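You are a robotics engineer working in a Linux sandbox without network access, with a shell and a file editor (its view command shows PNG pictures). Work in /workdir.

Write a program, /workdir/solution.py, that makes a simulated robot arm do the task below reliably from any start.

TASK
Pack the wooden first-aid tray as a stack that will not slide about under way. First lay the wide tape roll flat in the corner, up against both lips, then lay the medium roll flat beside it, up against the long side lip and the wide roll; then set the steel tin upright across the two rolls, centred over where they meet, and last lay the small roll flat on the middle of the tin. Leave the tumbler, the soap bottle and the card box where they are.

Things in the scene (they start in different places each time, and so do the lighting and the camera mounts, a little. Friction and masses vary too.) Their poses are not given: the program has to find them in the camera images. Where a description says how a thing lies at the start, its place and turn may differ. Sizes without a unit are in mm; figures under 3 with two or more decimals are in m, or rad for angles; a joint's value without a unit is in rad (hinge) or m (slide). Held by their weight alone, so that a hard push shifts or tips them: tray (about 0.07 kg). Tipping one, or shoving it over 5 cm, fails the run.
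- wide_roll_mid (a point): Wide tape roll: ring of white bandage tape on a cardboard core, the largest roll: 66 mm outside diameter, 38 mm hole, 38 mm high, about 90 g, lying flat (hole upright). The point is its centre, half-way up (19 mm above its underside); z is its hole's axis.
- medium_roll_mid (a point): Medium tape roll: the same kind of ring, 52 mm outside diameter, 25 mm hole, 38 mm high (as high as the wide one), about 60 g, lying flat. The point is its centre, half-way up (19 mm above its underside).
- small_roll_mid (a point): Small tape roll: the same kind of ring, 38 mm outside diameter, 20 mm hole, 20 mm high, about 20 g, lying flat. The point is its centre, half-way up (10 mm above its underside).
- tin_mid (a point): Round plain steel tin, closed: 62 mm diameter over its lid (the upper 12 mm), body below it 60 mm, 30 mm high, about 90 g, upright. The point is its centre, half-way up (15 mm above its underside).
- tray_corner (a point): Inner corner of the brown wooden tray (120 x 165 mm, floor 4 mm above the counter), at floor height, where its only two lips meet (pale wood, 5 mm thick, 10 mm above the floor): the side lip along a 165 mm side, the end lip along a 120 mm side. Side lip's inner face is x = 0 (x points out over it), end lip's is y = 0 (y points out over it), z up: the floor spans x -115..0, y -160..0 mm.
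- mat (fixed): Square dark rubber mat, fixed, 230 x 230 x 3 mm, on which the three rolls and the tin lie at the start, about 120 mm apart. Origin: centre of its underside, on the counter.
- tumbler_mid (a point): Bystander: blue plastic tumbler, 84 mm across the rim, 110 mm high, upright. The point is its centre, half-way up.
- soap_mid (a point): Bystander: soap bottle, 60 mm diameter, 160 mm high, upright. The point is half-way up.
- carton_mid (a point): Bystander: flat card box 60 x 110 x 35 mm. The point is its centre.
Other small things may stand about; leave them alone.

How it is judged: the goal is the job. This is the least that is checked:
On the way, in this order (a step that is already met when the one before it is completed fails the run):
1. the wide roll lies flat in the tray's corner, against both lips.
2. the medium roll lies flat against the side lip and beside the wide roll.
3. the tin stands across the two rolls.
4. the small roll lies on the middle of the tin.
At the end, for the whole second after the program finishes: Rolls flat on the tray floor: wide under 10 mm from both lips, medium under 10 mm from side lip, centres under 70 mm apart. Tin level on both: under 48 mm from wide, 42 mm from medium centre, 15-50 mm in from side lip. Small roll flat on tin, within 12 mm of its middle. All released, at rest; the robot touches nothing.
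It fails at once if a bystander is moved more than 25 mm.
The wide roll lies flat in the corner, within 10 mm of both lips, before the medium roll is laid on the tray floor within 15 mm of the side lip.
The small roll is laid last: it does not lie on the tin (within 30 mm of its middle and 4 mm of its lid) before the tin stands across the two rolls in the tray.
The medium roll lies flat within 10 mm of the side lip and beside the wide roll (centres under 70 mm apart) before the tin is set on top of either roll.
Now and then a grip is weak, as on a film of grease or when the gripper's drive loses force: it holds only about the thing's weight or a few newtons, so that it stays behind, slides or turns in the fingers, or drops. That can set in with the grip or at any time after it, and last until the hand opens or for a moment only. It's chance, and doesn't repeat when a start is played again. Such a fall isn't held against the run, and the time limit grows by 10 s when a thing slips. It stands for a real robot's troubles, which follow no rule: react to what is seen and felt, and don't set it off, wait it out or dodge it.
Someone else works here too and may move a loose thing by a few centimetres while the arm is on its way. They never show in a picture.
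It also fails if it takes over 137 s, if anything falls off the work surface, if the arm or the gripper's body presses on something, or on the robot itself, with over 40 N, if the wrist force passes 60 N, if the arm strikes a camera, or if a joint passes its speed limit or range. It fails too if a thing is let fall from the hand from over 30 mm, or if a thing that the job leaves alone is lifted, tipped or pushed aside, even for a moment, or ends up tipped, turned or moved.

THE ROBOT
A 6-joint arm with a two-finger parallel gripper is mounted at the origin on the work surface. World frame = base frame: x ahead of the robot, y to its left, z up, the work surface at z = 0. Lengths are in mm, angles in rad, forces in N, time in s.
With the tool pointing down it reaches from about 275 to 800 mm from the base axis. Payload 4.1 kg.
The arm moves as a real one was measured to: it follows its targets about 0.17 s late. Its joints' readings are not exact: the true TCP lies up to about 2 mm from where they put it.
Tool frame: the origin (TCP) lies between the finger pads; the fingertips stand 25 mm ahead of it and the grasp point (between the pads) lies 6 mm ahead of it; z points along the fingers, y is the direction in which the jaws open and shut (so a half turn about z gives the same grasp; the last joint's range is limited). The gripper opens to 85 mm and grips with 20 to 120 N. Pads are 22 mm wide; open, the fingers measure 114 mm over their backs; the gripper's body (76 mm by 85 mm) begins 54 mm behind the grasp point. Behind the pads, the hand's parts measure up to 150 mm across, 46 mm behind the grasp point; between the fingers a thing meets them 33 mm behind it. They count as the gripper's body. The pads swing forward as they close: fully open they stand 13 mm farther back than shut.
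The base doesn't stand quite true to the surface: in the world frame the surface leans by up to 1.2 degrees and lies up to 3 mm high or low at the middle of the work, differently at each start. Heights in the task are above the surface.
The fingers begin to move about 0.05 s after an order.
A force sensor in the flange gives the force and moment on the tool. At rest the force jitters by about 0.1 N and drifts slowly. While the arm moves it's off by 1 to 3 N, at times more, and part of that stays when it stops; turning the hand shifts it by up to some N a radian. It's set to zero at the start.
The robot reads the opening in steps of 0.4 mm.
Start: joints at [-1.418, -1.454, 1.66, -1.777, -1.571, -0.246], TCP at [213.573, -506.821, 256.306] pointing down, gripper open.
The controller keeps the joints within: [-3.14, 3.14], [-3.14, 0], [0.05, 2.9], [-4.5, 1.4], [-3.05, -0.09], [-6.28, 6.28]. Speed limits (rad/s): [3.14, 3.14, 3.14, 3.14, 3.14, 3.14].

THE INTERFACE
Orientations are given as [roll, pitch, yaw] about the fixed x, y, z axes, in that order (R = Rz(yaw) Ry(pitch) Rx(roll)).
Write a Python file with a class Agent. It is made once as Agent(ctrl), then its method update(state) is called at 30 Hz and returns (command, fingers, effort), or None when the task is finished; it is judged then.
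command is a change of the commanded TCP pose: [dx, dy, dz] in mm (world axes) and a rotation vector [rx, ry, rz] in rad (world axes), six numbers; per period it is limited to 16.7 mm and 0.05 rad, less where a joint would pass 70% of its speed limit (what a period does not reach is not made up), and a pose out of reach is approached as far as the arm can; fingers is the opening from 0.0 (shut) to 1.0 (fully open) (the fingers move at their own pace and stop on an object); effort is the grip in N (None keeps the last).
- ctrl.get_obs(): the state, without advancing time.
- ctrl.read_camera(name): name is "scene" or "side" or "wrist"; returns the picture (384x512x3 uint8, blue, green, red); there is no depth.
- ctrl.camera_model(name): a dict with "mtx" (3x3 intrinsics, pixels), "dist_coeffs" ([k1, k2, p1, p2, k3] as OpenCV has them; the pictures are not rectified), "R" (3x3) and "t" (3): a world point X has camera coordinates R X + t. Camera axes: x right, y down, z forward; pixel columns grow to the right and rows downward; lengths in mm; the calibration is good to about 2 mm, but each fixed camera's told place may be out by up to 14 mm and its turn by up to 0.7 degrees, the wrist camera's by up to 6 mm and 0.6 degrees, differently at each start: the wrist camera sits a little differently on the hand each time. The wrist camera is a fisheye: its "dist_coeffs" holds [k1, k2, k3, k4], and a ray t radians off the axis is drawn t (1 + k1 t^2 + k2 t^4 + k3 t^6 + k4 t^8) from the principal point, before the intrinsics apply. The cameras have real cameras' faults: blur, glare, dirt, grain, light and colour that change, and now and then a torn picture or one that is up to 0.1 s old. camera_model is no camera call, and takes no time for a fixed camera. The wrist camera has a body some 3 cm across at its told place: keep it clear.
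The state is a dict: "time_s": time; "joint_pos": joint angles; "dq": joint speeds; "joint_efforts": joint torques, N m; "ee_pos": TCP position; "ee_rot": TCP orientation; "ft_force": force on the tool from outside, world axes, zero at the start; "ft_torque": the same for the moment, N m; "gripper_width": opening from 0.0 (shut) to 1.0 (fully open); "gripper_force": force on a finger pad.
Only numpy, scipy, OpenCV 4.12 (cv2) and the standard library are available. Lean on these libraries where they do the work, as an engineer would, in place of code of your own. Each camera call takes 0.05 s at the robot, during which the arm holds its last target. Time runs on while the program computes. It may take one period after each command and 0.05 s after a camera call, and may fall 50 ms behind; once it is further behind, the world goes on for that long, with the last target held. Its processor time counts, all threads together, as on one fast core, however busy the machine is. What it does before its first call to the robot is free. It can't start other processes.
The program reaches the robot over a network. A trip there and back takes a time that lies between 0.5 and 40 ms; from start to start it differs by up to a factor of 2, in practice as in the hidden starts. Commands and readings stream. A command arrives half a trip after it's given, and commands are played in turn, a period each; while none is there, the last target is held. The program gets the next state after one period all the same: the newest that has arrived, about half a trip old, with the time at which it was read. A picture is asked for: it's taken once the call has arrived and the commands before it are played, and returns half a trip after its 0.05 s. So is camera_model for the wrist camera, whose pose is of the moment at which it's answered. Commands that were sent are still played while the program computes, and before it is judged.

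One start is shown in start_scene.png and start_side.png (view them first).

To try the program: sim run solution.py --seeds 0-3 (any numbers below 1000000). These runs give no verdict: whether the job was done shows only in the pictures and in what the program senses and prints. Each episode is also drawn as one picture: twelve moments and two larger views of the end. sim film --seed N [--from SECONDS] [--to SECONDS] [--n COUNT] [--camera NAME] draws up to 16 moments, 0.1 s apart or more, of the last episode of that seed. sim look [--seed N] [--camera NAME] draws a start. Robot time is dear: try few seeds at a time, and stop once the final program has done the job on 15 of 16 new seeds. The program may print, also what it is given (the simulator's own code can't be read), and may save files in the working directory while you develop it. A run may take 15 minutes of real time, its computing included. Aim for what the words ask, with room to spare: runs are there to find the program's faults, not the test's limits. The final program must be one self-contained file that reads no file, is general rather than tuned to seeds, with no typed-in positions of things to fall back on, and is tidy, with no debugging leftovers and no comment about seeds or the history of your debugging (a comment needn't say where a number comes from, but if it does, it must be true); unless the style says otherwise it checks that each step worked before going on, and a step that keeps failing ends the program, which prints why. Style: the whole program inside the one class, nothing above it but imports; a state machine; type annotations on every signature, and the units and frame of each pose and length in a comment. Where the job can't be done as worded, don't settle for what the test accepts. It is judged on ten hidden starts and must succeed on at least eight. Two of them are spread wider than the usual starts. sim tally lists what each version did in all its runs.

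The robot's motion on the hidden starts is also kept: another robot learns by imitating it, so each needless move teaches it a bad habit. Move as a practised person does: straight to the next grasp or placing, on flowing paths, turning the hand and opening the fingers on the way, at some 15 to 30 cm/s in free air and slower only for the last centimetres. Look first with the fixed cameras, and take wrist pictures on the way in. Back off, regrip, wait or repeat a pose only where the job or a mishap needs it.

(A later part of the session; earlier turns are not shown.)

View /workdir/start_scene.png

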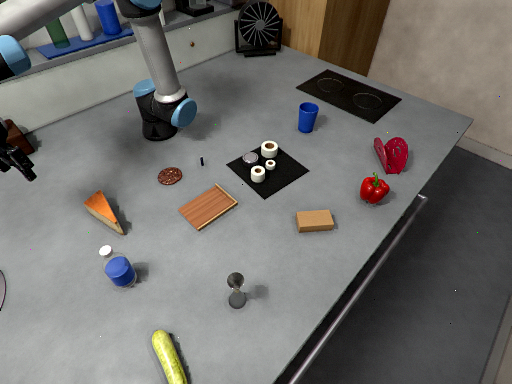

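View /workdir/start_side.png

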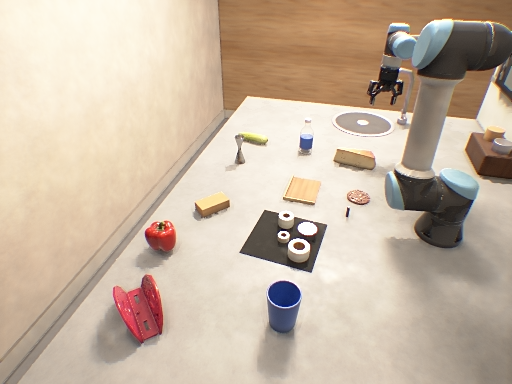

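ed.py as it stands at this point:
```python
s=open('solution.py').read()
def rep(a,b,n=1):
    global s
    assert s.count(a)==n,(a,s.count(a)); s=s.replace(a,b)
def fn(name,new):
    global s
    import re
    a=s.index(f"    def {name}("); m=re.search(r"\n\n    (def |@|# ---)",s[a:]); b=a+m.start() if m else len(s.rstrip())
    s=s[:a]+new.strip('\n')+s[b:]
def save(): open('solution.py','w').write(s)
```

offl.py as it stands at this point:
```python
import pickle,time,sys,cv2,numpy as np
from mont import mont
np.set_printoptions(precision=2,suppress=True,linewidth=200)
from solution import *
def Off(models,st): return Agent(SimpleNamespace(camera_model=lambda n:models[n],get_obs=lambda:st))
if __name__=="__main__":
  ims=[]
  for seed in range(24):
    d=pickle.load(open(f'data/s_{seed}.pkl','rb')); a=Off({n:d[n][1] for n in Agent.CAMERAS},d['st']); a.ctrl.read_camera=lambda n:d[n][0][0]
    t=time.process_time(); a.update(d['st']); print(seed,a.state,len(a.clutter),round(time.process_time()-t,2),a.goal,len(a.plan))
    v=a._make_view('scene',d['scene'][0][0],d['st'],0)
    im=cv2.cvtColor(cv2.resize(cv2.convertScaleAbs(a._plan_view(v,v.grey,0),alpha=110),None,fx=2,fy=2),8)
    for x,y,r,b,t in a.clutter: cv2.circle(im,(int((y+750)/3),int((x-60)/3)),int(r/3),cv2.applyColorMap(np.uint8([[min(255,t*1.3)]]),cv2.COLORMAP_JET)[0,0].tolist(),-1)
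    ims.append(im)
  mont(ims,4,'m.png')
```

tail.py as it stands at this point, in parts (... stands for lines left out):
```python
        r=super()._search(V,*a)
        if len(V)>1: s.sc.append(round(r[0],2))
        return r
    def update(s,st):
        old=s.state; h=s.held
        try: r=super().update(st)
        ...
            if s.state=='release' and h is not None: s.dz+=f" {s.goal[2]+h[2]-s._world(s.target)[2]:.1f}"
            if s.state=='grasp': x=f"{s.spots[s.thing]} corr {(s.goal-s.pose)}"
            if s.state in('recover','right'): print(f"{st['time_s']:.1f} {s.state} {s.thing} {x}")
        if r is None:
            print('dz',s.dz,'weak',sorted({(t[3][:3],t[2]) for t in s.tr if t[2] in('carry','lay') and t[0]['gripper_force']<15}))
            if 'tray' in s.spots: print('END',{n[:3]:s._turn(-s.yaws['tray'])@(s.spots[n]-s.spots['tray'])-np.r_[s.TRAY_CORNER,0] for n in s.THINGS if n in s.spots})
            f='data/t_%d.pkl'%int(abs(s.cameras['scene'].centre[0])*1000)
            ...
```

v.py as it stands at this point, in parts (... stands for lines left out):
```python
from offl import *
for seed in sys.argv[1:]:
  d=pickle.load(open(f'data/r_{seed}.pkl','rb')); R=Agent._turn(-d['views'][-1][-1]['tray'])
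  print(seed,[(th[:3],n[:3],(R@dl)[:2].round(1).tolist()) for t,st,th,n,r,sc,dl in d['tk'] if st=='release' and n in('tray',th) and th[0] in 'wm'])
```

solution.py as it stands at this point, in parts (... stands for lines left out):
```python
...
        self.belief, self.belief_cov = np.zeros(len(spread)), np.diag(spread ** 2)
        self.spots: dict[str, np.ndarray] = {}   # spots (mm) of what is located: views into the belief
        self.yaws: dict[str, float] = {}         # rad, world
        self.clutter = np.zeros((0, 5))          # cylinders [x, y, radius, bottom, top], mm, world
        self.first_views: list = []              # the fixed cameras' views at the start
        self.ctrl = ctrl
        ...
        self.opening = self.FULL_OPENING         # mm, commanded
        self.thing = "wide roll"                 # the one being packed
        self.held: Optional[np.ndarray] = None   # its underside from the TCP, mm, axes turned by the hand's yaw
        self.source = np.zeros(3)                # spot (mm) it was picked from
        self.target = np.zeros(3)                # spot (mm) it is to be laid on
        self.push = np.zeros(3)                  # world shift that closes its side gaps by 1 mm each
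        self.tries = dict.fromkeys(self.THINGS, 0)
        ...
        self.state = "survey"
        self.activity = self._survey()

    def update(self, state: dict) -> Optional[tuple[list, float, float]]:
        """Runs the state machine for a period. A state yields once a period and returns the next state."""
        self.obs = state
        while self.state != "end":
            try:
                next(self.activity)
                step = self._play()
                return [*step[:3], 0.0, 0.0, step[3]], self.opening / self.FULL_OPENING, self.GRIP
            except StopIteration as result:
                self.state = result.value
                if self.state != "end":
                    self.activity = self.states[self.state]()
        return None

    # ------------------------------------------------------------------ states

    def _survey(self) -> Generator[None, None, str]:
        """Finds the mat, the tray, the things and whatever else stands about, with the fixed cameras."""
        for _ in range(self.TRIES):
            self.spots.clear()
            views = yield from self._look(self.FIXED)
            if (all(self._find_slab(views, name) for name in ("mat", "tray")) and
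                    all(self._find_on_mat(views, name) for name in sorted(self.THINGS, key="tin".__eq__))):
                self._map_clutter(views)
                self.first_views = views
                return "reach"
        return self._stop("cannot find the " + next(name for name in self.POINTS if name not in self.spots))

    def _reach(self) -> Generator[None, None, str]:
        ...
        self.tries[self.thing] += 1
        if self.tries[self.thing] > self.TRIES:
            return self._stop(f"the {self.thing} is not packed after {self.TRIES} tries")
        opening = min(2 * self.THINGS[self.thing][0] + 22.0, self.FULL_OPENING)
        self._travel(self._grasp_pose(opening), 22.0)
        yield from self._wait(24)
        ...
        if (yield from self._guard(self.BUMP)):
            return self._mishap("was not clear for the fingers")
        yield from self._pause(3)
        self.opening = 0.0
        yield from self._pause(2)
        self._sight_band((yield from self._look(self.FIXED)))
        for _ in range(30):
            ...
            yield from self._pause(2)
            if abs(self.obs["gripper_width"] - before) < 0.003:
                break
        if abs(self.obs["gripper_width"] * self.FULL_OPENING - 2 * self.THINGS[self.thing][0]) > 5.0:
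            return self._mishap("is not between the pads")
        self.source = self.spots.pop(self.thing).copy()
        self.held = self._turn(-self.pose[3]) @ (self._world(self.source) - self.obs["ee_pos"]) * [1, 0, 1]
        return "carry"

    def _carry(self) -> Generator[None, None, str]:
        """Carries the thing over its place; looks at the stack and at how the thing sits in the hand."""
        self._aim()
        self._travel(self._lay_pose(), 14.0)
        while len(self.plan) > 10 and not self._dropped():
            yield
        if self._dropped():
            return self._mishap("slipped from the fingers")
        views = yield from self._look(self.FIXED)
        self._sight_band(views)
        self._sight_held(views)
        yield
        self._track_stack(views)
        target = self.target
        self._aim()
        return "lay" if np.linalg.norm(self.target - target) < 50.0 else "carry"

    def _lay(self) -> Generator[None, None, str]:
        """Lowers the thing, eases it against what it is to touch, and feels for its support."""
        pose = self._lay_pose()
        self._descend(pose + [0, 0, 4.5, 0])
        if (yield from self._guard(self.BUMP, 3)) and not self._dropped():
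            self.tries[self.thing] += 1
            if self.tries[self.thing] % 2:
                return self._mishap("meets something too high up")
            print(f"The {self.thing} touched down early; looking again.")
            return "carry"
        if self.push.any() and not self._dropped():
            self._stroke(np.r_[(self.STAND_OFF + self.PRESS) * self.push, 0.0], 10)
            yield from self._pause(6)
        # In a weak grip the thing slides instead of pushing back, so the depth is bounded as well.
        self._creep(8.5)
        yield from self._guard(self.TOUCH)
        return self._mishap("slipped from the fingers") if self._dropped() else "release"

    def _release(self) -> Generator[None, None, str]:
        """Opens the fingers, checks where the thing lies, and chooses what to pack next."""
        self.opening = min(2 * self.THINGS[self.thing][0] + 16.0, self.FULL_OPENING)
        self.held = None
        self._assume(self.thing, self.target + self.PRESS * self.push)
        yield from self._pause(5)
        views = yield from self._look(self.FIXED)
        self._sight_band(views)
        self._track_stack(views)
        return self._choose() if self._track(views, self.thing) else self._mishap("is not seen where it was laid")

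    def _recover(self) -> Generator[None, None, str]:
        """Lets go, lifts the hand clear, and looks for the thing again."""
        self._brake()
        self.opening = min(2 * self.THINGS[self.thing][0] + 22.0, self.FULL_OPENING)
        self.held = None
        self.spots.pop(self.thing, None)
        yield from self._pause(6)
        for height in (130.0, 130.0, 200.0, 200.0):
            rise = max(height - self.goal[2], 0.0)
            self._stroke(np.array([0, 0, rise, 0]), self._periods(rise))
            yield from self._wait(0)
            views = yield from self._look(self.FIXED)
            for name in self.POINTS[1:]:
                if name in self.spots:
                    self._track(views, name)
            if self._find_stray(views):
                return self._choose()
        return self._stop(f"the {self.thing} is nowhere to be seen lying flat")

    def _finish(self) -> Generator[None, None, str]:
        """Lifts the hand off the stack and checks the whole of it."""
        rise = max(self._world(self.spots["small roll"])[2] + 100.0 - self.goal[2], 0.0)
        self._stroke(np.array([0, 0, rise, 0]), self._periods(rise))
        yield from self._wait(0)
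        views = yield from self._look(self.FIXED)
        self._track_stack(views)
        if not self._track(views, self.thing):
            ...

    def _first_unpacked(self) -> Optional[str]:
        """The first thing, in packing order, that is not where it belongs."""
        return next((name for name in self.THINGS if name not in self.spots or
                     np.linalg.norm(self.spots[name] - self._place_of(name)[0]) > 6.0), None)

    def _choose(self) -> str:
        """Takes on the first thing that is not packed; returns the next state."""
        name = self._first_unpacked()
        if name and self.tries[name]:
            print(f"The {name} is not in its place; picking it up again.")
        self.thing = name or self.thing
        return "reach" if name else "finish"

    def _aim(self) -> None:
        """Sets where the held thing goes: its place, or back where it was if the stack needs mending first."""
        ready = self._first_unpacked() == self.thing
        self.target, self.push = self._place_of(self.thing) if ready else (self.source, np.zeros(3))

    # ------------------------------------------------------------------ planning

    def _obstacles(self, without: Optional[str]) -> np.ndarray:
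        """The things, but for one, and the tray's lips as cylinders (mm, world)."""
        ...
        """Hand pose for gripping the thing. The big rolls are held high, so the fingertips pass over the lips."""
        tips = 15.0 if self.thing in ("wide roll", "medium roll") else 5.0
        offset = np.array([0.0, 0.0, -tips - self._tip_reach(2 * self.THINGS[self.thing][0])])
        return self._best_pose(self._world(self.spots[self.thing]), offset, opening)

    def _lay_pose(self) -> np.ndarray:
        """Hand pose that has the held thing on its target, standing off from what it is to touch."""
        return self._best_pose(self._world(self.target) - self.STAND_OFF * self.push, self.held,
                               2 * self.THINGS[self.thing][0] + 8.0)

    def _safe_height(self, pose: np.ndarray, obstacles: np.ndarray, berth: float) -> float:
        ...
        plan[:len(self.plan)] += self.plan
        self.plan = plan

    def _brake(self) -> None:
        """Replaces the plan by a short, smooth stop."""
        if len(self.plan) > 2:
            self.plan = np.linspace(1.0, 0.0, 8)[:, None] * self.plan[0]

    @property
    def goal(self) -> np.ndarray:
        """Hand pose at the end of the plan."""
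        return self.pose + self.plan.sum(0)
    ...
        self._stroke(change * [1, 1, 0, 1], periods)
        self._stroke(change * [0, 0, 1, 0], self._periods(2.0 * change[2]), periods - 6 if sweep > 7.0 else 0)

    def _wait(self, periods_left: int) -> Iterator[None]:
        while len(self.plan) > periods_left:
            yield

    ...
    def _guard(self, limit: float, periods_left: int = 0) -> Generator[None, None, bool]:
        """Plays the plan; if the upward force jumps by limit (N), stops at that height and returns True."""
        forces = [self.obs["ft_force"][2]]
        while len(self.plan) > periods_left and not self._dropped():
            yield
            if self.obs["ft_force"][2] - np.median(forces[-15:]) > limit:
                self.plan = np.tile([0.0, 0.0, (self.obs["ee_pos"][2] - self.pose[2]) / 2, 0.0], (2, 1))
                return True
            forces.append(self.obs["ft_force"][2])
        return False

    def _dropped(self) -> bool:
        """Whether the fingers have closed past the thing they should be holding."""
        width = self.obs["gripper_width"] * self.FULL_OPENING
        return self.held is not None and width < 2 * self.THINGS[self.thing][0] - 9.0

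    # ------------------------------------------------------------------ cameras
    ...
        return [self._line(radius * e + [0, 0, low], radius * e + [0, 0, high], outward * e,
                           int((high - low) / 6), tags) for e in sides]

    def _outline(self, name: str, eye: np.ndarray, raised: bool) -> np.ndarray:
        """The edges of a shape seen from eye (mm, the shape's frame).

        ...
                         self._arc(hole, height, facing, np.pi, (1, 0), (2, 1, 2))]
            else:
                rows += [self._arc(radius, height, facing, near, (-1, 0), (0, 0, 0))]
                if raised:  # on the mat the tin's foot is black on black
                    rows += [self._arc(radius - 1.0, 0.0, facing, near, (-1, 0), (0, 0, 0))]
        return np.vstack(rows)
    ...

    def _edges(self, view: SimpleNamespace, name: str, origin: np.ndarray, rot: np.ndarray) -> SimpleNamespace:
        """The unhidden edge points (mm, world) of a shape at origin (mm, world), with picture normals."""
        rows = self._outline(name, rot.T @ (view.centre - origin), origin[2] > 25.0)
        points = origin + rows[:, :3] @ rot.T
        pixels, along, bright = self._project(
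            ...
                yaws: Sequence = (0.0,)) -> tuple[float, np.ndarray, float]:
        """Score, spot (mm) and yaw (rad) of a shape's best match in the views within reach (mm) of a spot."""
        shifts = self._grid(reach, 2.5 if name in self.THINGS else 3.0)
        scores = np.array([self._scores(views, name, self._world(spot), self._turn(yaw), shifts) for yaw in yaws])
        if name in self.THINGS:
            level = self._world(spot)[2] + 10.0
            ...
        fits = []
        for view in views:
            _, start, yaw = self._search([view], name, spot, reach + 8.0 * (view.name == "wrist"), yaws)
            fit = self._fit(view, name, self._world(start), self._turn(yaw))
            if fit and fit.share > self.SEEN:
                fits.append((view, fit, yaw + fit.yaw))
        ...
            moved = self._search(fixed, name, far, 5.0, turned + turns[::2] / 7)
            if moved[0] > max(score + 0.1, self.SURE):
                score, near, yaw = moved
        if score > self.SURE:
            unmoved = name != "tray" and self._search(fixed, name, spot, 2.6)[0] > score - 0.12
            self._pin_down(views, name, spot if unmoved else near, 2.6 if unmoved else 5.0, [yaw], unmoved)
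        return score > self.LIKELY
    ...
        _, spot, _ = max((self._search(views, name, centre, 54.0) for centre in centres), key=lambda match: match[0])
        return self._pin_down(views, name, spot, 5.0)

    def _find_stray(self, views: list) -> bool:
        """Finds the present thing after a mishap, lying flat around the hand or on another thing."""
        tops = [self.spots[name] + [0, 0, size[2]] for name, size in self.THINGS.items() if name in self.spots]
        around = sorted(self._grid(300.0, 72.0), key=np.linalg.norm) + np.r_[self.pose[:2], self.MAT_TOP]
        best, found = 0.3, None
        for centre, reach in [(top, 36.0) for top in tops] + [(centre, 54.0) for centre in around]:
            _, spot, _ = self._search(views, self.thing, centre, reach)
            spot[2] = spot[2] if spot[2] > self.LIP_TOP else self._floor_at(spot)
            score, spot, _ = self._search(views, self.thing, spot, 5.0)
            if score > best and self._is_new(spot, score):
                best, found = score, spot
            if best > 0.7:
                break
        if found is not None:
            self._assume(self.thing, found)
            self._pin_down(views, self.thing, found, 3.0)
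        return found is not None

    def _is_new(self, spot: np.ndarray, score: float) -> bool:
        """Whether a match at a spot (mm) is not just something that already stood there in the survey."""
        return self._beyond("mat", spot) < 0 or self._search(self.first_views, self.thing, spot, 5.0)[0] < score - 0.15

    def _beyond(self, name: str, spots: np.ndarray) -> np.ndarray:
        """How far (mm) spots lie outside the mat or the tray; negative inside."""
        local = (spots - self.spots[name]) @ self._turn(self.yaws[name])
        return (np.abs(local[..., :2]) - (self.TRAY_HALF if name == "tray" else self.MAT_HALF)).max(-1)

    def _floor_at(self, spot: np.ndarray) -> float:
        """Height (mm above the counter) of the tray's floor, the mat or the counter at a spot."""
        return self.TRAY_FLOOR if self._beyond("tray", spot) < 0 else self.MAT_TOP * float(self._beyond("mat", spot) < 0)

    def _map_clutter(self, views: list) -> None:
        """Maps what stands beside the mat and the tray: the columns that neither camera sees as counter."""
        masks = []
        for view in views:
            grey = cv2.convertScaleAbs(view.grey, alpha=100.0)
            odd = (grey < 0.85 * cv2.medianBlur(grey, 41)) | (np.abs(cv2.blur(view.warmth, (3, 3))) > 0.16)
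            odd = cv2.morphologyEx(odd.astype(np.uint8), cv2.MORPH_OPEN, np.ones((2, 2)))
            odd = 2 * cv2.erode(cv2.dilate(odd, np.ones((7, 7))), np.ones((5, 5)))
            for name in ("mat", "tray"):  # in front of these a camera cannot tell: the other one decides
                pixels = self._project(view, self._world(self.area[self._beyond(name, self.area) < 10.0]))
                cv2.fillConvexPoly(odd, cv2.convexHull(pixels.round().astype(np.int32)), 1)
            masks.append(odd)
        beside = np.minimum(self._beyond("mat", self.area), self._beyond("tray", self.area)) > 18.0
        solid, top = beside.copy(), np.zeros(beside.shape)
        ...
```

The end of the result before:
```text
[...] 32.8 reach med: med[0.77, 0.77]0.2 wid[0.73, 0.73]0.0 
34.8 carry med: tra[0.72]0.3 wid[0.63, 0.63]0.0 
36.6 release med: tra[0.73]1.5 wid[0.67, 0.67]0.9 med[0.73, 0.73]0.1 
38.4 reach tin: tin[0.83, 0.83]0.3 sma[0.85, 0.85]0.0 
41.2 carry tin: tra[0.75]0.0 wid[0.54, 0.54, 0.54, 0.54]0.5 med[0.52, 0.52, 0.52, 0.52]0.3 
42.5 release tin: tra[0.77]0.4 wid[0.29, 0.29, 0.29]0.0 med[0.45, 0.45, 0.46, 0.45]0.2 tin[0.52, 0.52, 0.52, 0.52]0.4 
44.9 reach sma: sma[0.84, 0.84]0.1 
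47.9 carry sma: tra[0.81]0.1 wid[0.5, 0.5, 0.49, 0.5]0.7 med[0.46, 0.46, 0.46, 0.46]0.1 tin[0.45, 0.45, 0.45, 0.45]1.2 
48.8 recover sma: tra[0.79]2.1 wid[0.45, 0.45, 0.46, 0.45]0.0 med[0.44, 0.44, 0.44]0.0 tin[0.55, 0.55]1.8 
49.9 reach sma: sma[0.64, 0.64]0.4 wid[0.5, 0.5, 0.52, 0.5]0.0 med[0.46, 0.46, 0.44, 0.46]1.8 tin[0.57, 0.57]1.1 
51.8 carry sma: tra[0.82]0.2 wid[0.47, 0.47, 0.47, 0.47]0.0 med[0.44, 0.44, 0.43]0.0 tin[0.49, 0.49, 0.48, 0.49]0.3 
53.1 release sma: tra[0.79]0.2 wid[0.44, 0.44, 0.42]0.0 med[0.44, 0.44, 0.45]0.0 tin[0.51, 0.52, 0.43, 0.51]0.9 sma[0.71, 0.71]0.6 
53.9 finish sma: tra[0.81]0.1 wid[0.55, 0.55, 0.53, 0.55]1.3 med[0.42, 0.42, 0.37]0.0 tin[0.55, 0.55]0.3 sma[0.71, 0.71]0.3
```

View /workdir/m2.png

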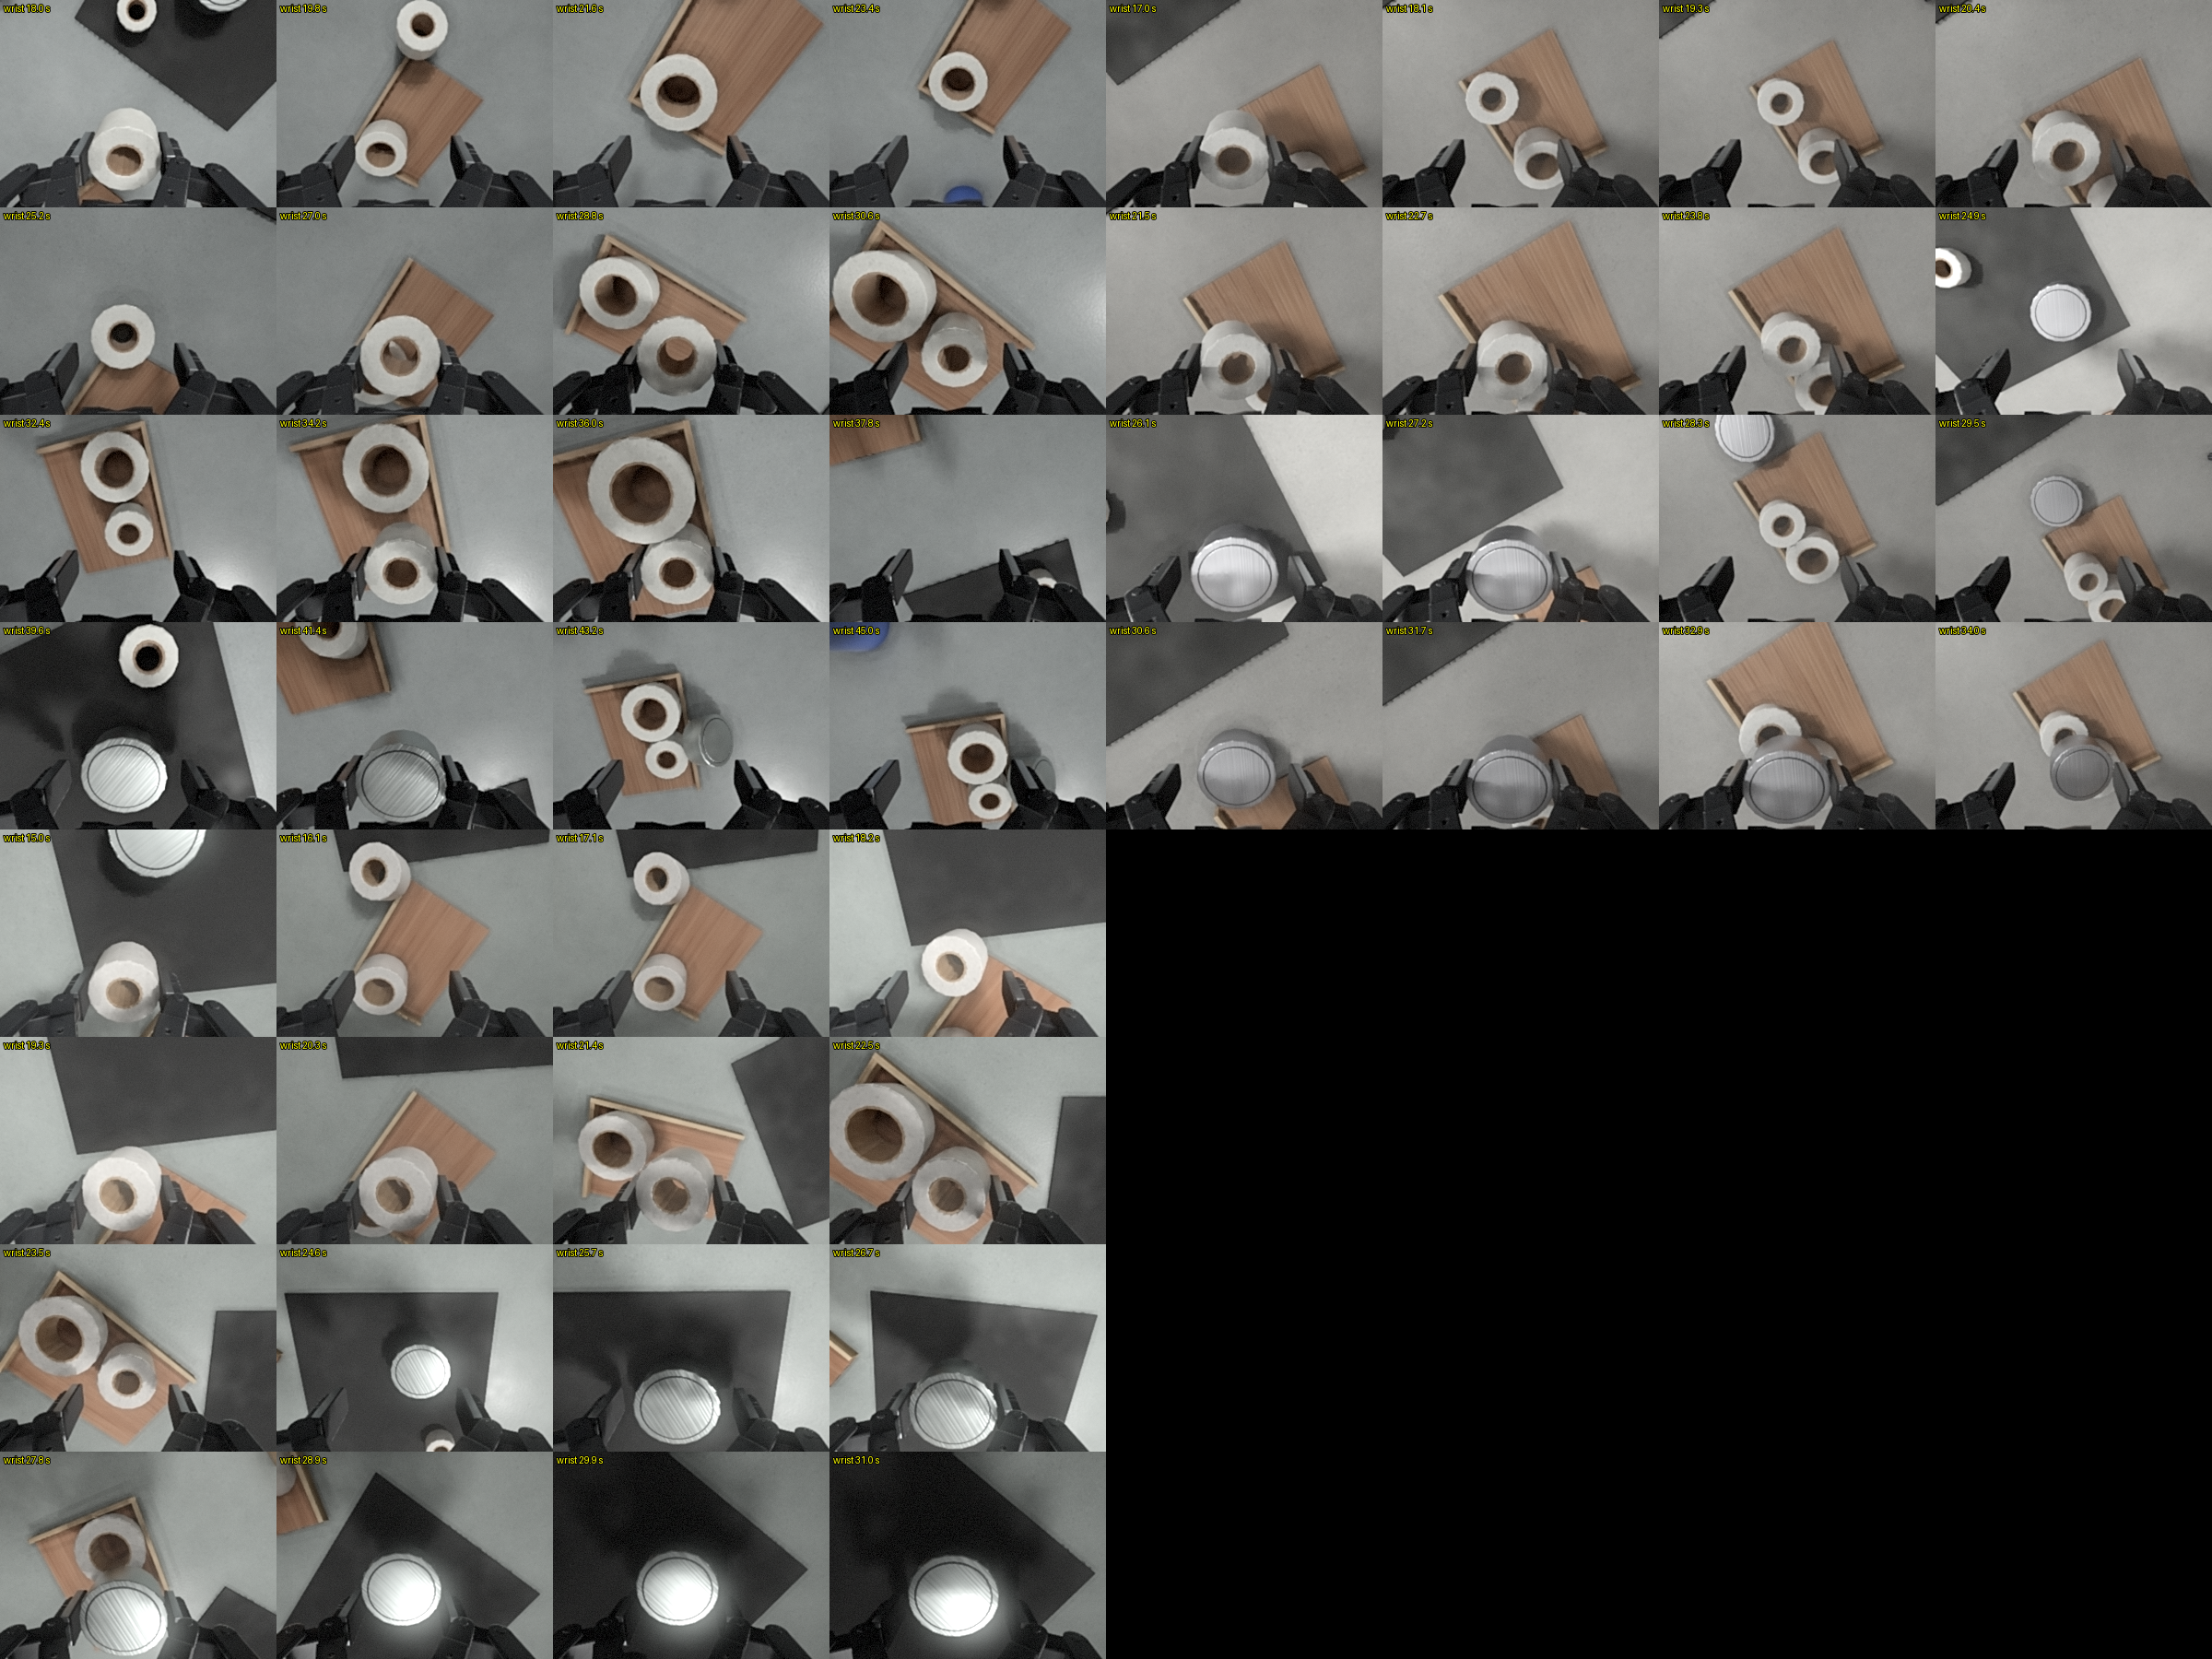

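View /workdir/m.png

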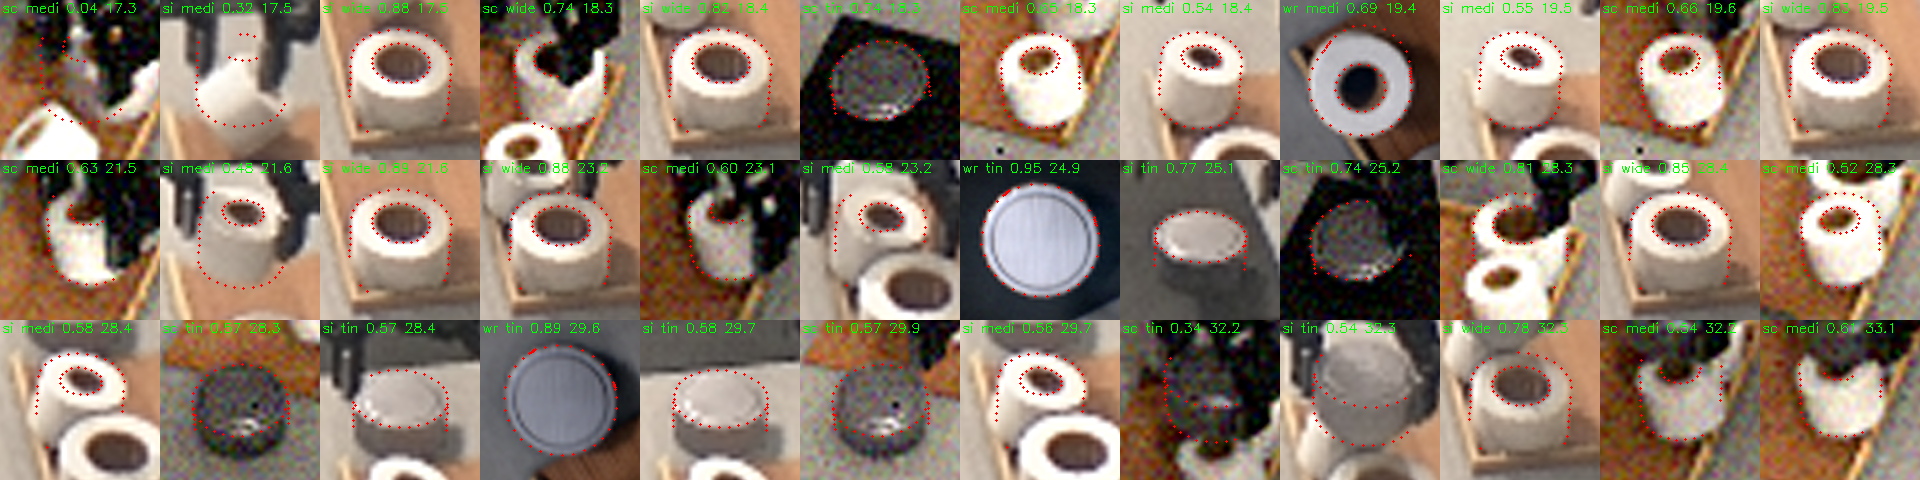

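```bash
cd /workdir; python3 - <<'E'
from ed import *
fn("update",'''
    def update(self, state: dict) -> Optional[tuple[list, float, float]]:
        """Runs the state machine for a period. A state yields once a period and returns the next state."""
        self.obs = state
        if self._dropped():
            self._enter(self._mishap("slipped from the fingers"))
        while self.state != "end":
            try:
                next(self.activity)
            except StopIteration as result:
                self._enter(result.value)
            else:
                step = self._play()
                return [*step[:3], 0.0, 0.0, step[3]], self.opening / self.FULL_OPENING, self.GRIP
        return None

    def _enter(self, state: str) -> None:
        self.state = state
        if state != "end":
            self.activity = self.states[state]()
''')
rep("""        self.source = np.zeros(3)                # spot (mm) it was picked from
""","")
rep("        self.clutter = np.zeros((0, 5)) ","""        self.leans: dict[str, np.ndarray] = {}   # rotations (world) of the things that do not lie flat
        self.homes: dict[str, np.ndarray] = {}   # spots (mm) on the mat where the things were found
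        self.clutter = np.zeros((0, 5)) """)
rep("""                self.first_views = views
""","""                self.first_views = views
                self.homes = {name: self.spots[name].copy() for name in self.THINGS}
""")
rep("        self.opening = 0.0\n","        self.opening = self._span(-10.0)  # no farther, so that empty fingers cannot shut over a dropped thing\n")
rep("min(2 * self.THINGS[self.thing][0] + 22.0, self.FULL_OPENING)","self._span(22.0)",2)
rep("min(2 * self.THINGS[self.thing][0] + 16.0, self.FULL_OPENING)","self._span(14.0)")
rep("2 * self.THINGS[self.thing][0] + 8.0","self._span(8.0)")
rep("2 * self.THINGS[self.thing][0] - 9.0","self._span(-6.0)")
rep("2 * self.THINGS[self.thing][0]","self._span(0.0)",2)
rep("""    def _dropped(""",'''    def _span(self, extra: float) -> float:
        """The opening (mm) that is extra (mm) wider than the present thing."""
        return min(2 * self.THINGS[self.thing][0] + extra, self.FULL_OPENING)

    def _dropped(''')
rep("""        self.source = self.spots.pop(self.thing).copy()
        self.held = self._turn(-self.pose[3]) @ (self._world(self.source) - self.obs["ee_pos"]) * [1, 0, 1]
""","""        underside = self._world(self.spots.pop(self.thing)) - self.obs["ee_pos"]
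        self.held = self._turn(-self.pose[3]) @ underside * [1, 0, 1]
        if self.thing in self.leans:  # its lowest edge will touch first
            self.held[2] -= self.THINGS[self.thing][0] * np.hypot(*self.leans[self.thing][:2, 2])
""")
rep("""        while len(self.plan) > 10 and not self._dropped():
            yield
        if self._dropped():
            return self._mishap("slipped from the fingers")
""","""        yield from self._wait(10)
""")
rep("        self._sight_held(views)\n","        if self.thing not in self.leans:\n            self._sight_held(views)\n")
fn("_lay",'''
    def _lay(self) -> Generator[None, None, str]:
        """Lowers the thing, eases it against what it is to touch, and feels for its support."""
        pose = self._lay_pose()
        self._descend(pose + [0, 0, 14.0, 0])
        self._stroke(np.array([0, 0, -9.5, 0]), 17, max(len(self.plan) - 9, 0))
        if not (yield from self._guard(self.BUMP, 4)):
            if self.push.any():
                self._stroke(np.r_[(self.STAND_OFF + self.PRESS) * self.push, 0.0], 10)
            # In a weak grip the thing slides instead of pushing back, so the depth is bounded as well.
            self._creep(8.5, 6 if self.push.any() else 2)
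            yield from self._guard(self.TOUCH)
        early = self.goal[2] - pose[2]
        if early < 3.5 or self._first_unpacked() != self.thing or self.thing in self.leans:
            return "release"
        self.tries[self.thing] += 1
        if self.tries[self.thing] > self.TRIES:
            return self._stop(f"the {self.thing} keeps touching down too high")
        print(f"The {self.thing} touched down {early:.0f} mm high; setting it down on the mat for a fresh grip.")
        self.leans[self.thing] = np.eye(3)
        self.held[2] -= min(early, 15.0) - 3.0
        return "carry"
''')
fn("_creep",'''
    def _creep(self, depth: float, delay: int) -> None:
        """Adds a slow, steady descent by depth (mm), starting in delay periods."""
        going = np.r_[np.zeros(delay), np.ones(round(depth * self.RATE / self.CREEP))]
        self._blend(going[:, None] * [0.0, 0.0, -self.CREEP / self.RATE, 0.0])
''')
fn("_release",'''
    def _release(self) -> Generator[None, None, str]:
        """Opens the fingers, checks where the thing lies, and chooses what to pack next."""
        if self.target is self.homes[self.thing]:
            return "recover"
        self.opening, self.held = self._span(14.0), None
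        self._assume(self.thing, self.target + self.PRESS * self.push)
        yield from self._pause(5)
        views = yield from self._look(self.FIXED)
        self._sight_band(views)
        self._track_stack(views)
        return self._choose() if self._track(views, self.thing) else self._mishap("is not seen where it was laid")
''')
rep('early < 3.5 or self._first_unpacked() != self.thing or self.thing in self.leans','early < 3.5 or self.target is self.homes[self.thing]')
fn("_recover",'''
    def _recover(self) -> Generator[None, None, str]:
        """Lets go, lifts the hand clear, and looks afresh for everything."""
        self._brake()
        self.opening, self.held = self._span(22.0), None
        self.spots.pop(self.thing, None)
        self.leans.pop(self.thing, None)
        yield from self._pause(4 if self.obs["gripper_force"] > 5.0 else 0)
        for height in (150.0, 150.0, 230.0, 230.0):
            yield from self._rise(height)
            views = yield from self._look(self.FIXED)
            self._track_stack(views)
            for name in self.THINGS:
                if name != self.thing:
                    self._track(views, name)
                    score, spot, lean = self._attitude(views, name, self.spots[name])
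                    if score > self.SURE and (lean is not None or name in self.leans):
                        self._record(views, name, spot, lean)
            if self._find_stray(views):
                return self._choose()
        return self._stop(f"the {self.thing} is hidden, out of reach or on its side")
''')
rep("""        rise = max(self._world(self.spots["small roll"])[2] + 100.0 - self.goal[2], 0.0)
        self._stroke(np.array([0, 0, rise, 0]), self._periods(rise))
        yield from self._wait(0)
""","""        yield from self._rise(self._world(self.spots["small roll"])[2] + 100.0)
""")
rep("    def _wait(",'''    def _rise(self, height: float) -> Iterator[None]:
        """Lifts the TCP straight up to at least a height (mm, world)."""
        rise = max(height - self.goal[2], 0.0)
        self._stroke(np.array([0, 0, rise, 0]), self._periods(rise))
        yield from self._wait(0)

    def _wait(''')
fn("_brake",'''
    def _brake(self) -> None:
        """Replaces the plan by a stop: smooth sideways, but taking back at once any descent not yet made."""
        self.plan = np.linspace(1.0, 0.0, 6)[:, None] * self.plan[:1].sum(0) * [1, 1, 0, 1]
        pending = max(self.obs["ee_pos"][2] - self.pose[2], 0.0)
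        self.plan[:, 2] = np.diff(np.minimum(10.0 * np.arange(7), pending))
''')
rep("""self.plan = np.tile([0.0, 0.0, (self.obs["ee_pos"][2] - self.pose[2]) / 2, 0.0], (2, 1))""","self._brake()")
rep("periods_left and not self._dropped():","periods_left:")
rep("if name not in self.spots or\n","if name not in self.spots or name in self.leans or\n")
fn("_choose",'''
    def _choose(self) -> str:
        """Takes on the first thing that is not packed, or what lies on it; returns the next state."""
        name = self._first_unpacked()
        if name is None:
            return "finish"
        for other in sorted(self.THINGS, key=lambda n: self.spots[n][2]):
            *apart, higher = self.spots[other] - self.spots[name]
            if higher > 15.0 and np.hypot(*apart) < self.THINGS[name][0] + self.THINGS[other][0] - 5.0:
                name = other
        if self.tries[name]:
            print(f"Picking up the {name} again.")
        self.thing = name
        return "reach"
''')
fn("_aim",'''
    def _aim(self) -> None:
        """Sets where the held thing goes: its place, or the mat if it is askew or the stack needs mending."""
        ready = self._first_unpacked() == self.thing and self.thing not in self.leans
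        self.target, self.push = self._place_of(self.thing) if ready else (self.homes[self.thing], np.zeros(3))
''')
rep("""        return self._best_pose(self._world(self.spots[self.thing]), offset, opening)""","""        askew = (self.leans.get(self.thing, np.eye(3))[:, 2] - [0, 0, 1]) * 0.6 * self.THINGS[self.thing][2]
        return self._best_pose(self._world(self.spots[self.thing]) + askew, offset, opening)""")
rep("""        scores = np.array([self._scores(views, name, self._world(spot), self._turn(yaw), shifts) for yaw in yaws])""","""        scores = np.array([self._scores(views, name, self._world(spot), self.leans.get(name, self._turn(yaw)), shifts)
                           for yaw in yaws])""")
rep("self._world(start), self._turn(yaw))","self._world(start), self.leans.get(name, self._turn(yaw)))")
rep("rot.T @ (view.centre - origin), origin[2] > 25.0)","rot.T @ (view.centre - origin), off_mat)")
rep("        rows = self._outline(name,","        off_mat = name == \"tin\" and (origin[2] > 25.0 or self._beyond(\"mat\", origin) > 0)\n        rows = self._outline(name,")
rep("raised: bool","off_mat: bool");rep("if raised:","if off_mat:")
fn("_find_stray",'''
    def _find_stray(self, views: list) -> bool:
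        """Finds the present thing after a mishap, flat or leaning, around the hand or on another thing."""
        name = self.thing
        tops = [self.spots[other] + [0, 0, size[2]] for other, size in self.THINGS.items() if other != name]
        around = sorted(self._grid(300.0, 72.0), key=np.linalg.norm) + np.r_[self.pose[:2], self.MAT_TOP]
        matches = []
        for centre, reach in [(top, 36.0) for top in tops] + [(centre, 54.0) for centre in around]:
            _, spot, _ = self._search(views, name, centre, reach)
            score, spot, _ = self._search(views, name, spot, 5.0)
            if score > self.LIKELY and self._is_new(spot, score):
                matches.append((score, spot))
                if score > 0.7:
                    break
        likeliest = sorted(matches, key=lambda match: -match[0])[:4]
        score, spot, lean = max((self._attitude(views, name, s) for m, s in likeliest if m > likeliest[0][0] - 0.25),
                                key=lambda match: match[0], default=(0.0, None, None))
        if score > self.SURE - 0.05:
            self._record(views, name, spot, lean)
        return name in self.spots

    def _attitude(self, views: list, name: str, spot: np.ndarray) -> tuple[float, np.ndarray, Optional[np.ndarray]]:
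        """Score, spot (mm) and lean (world rotation, None if flat) of a thing that lies near a spot."""
        radius, _, height = self.THINGS[name]
        support = spot[2] if spot[2] > 20.0 else self._floor_at(spot)
        shifts, matches = self._grid(12.0, 2.0), []
        leans = [(angle, way) for angle in (0.18, 0.36, 0.56) for way in np.arange(8) * np.pi / 4]
        for angle, way in [(0.0, 0.0), *leans]:
            rot = Rotation.from_rotvec(angle * self._turn(way)[:, 0]).as_matrix()
            start = np.r_[spot[:2] - 0.7 * height * rot[:2, 2], support + radius * np.sin(angle)]
            scores = self._scores(views, name, self._world(start), rot, shifts) - 0.08 * (angle > 0)
            matches.append((scores.max(), start + shifts[scores.argmax()], rot if angle else None))
        return max(matches, key=lambda match: match[0])

    def _record(self, views: list, name: str, spot: np.ndarray, lean: Optional[np.ndarray]) -> None:
        """Records a thing at a spot (mm) with its lean, and refines the spot in the views."""
        self.leans.pop(name, None)
        if lean is not None:
            self.leans[name] = lean
        self._assume(name, spot)
        if lean is None:
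            self._pin_down(views, name, spot, 3.0)
''')
fn("_is_new",'''
    def _is_new(self, spot: np.ndarray, score: float) -> bool:
        """Whether a match at a spot (mm) is in reach and not just something that stood there at the start."""
        if self._beyond("mat", spot) < 0:
            return True
        tall = self.clutter[self.clutter[:, 4] - self.clutter[:, 3] > 80.0]
        free = (np.hypot(*(tall[:, :2] - spot[:2]).T) > tall[:, 2] + 10.0).all()
        return (free and self.REACH[0] < np.hypot(*spot[:2]) < self.REACH[1] and
                self._search(self.first_views, self.thing, spot, 5.0)[0] < score - 0.1)
''')
rep("        if score > self.SURE:\n            unmoved","        if score > self.SURE and name not in self.leans:\n            unmoved")
rep("self._world(start), self.leans.get(name, self._turn(yaw)))","self._world(start), self._turn(yaw))")
rep("TRIES = 5 ","TRIES = 6 ")
save()
t=open('tail.py').read()
t=t.replace("        if r is None:\n","        if r is None or (np.linalg.norm(st['ft_force'])>42 and not hasattr(s,'dumped')):\n            s.dumped=1\n")
t=t.replace("    def update(","    def _record(s,V,n,spot,lean):\n        print('  found',n,spot,None if lean is None else lean[:2,2]*57); super()._record(V,n,spot,lean)\n    def update(")
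open('tail.py','w').write(t)
E
cat > v.py <<'E'
from offl import *
def load(seed):
  d=pickle.load(open(f'data/r_{seed}.pkl','rb'))
  a=Off({e[2]:e[1] for e in d['ev'] if e[0]=='model'},d['ev'][0][1]); W=d['views']
  for i in range(2,len(W)-1):
    if {W[i][0],W[i+1][0]}=={'scene','side'} and W[i][4]==W[i+1][4] and W[i+1][2]['time_s']-W[i][2]['time_s']<.3:
      a.belief[:]=W[i][6]; a.belief_cov=W[i][7].copy(); a.spots={n:a.belief[21+3*a.POINTS.index(n):][:3] for n in W[i][8]}; a.yaws=W[i][9]; a.thing=W[i][5]; a.leans={}
      a.first_views=[a._make_view(*w[:4]) for w in W[:2]]
      yield a,[a._make_view(*w[:4]) for w in W[i:i+2]],W[i][4],W[i][2]['time_s']
if __name__=="__main__":
 for seed in (0,2,3,4,5,6,7,8,9,10,11,14,16,17):
  for a,V,st,t in load(seed):
    if st in('recover','finish'):
      o=[]
      for n in a.THINGS:
        if n in a.spots: s,p,l=a._attitude(V,n,a.spots[n]); o.append(f'{n[:3]} {s:.2f} {"" if l is None else l[:2,2]}')
      if st=='recover': t0=time.time(); r=a._find_stray(V); o.append(f'STRAY {a.thing} {r} {a.spots.get(a.thing)} {[l[:2,2] for l in a.leans.values()]} {time.time()-t0:.2f}')
      print(seed,st,round(t,1),*o)
E
python3 v.py
```

```text
0 finish 32.5 wid 0.79  med 0.53 [ 0.   -0.35] tin 0.49  sma 0.73 
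2 finish 35.7 wid 0.85  med 0.41  tin 0.55  sma 0.74 
3 finish 35.9 wid 0.58  med 0.45  tin 0.62  sma 0.68 
4 finish 33.5 wid 0.77  med 0.51 [ 0.13 -0.13] tin 0.60  sma 0.54 
5 recover 6.0 med 0.91  tin 0.80  sma 0.87  STRAY wide roll False None [] 0.81
5 finish 37.4 wid 0.70  med 0.22  tin 0.42  sma 0.68 
6 finish 30.5 wid 0.59  med 0.30  tin 0.68  sma 0.37 
7 finish 27.3 wid 0.79  med 0.55  tin 0.55  sma 0.71 
8 finish 32.4 wid 0.57  med 0.45  tin 0.48  sma 0.64 
9 finish 33.4 wid 0.65 [0.   0.35] med 0.23 [ 0.25 -0.25] tin 0.50  sma 0.71 
10 finish 35.0 wid 0.76  med 0.55  tin 0.51  sma 0.69 
11 finish 28.8 wid 0.69  med 0.53  tin 0.57  sma 0.64 
14 recover 6.1 med 0.96  tin 0.80  sma 0.93  STRAY wide roll False None [] 0.80
14 recover 18.3 wid 0.84  tin 0.81  sma 0.92  STRAY medium roll True [432.21 203.58  55.79] [array([0.38, 0.38])] 0.89
14 recover 28.3 wid 0.83  med 0.79 [-0.18  0.  ] sma 0.92  STRAY tin True [445.02 203.39  41.37] [] 0.92
14 recover 38.1 wid 0.60  med 0.23 [-0.18  0.  ] tin 0.52  STRAY small roll False None [] 0.56
14 finish 44.2 wid 0.55  med 0.56 [-0.18  0.  ] tin 0.50  sma 0.68 [-0.18  0.  ]
16 recover 6.9 med 0.96  tin 0.87  sma 0.96  STRAY wide roll False None [] 0.76
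16 recover 16.2 wid 0.81  tin 0.92  sma 0.96  STRAY medium roll True [552.78 196.07  41.99] [] 0.88
16 recover 48.8 wid 0.46  med 0.45  tin 0.56  STRAY small roll True [554.93 109.74  71.7 ] [] 0.61
16 finish 53.8 wid 0.56  med 0.43  tin 0.56  sma 0.71 
17 recover 7.3 med 0.94  tin 0.71  sma 0.86  STRAY wide roll False None [] 0.68
17 recover 20.4 wid 0.83  tin 0.72  sma 0.88  STRAY medium roll False None [] 0.74
17 recover 34.1 wid 0.80  med 0.86  sma 0.87  STRAY tin True [ 609.68 -283.21   41.88] [] 0.74
17 recover 46.1 wid 0.74  med 0.44  tin 0.57  STRAY small roll True [ 599.06 -341.37   41.92] [] 0.63
17 finish 53.3 wid 0.76  med 0.41 [ 0.13 -0.13] tin 0.49  sma 0.74
```

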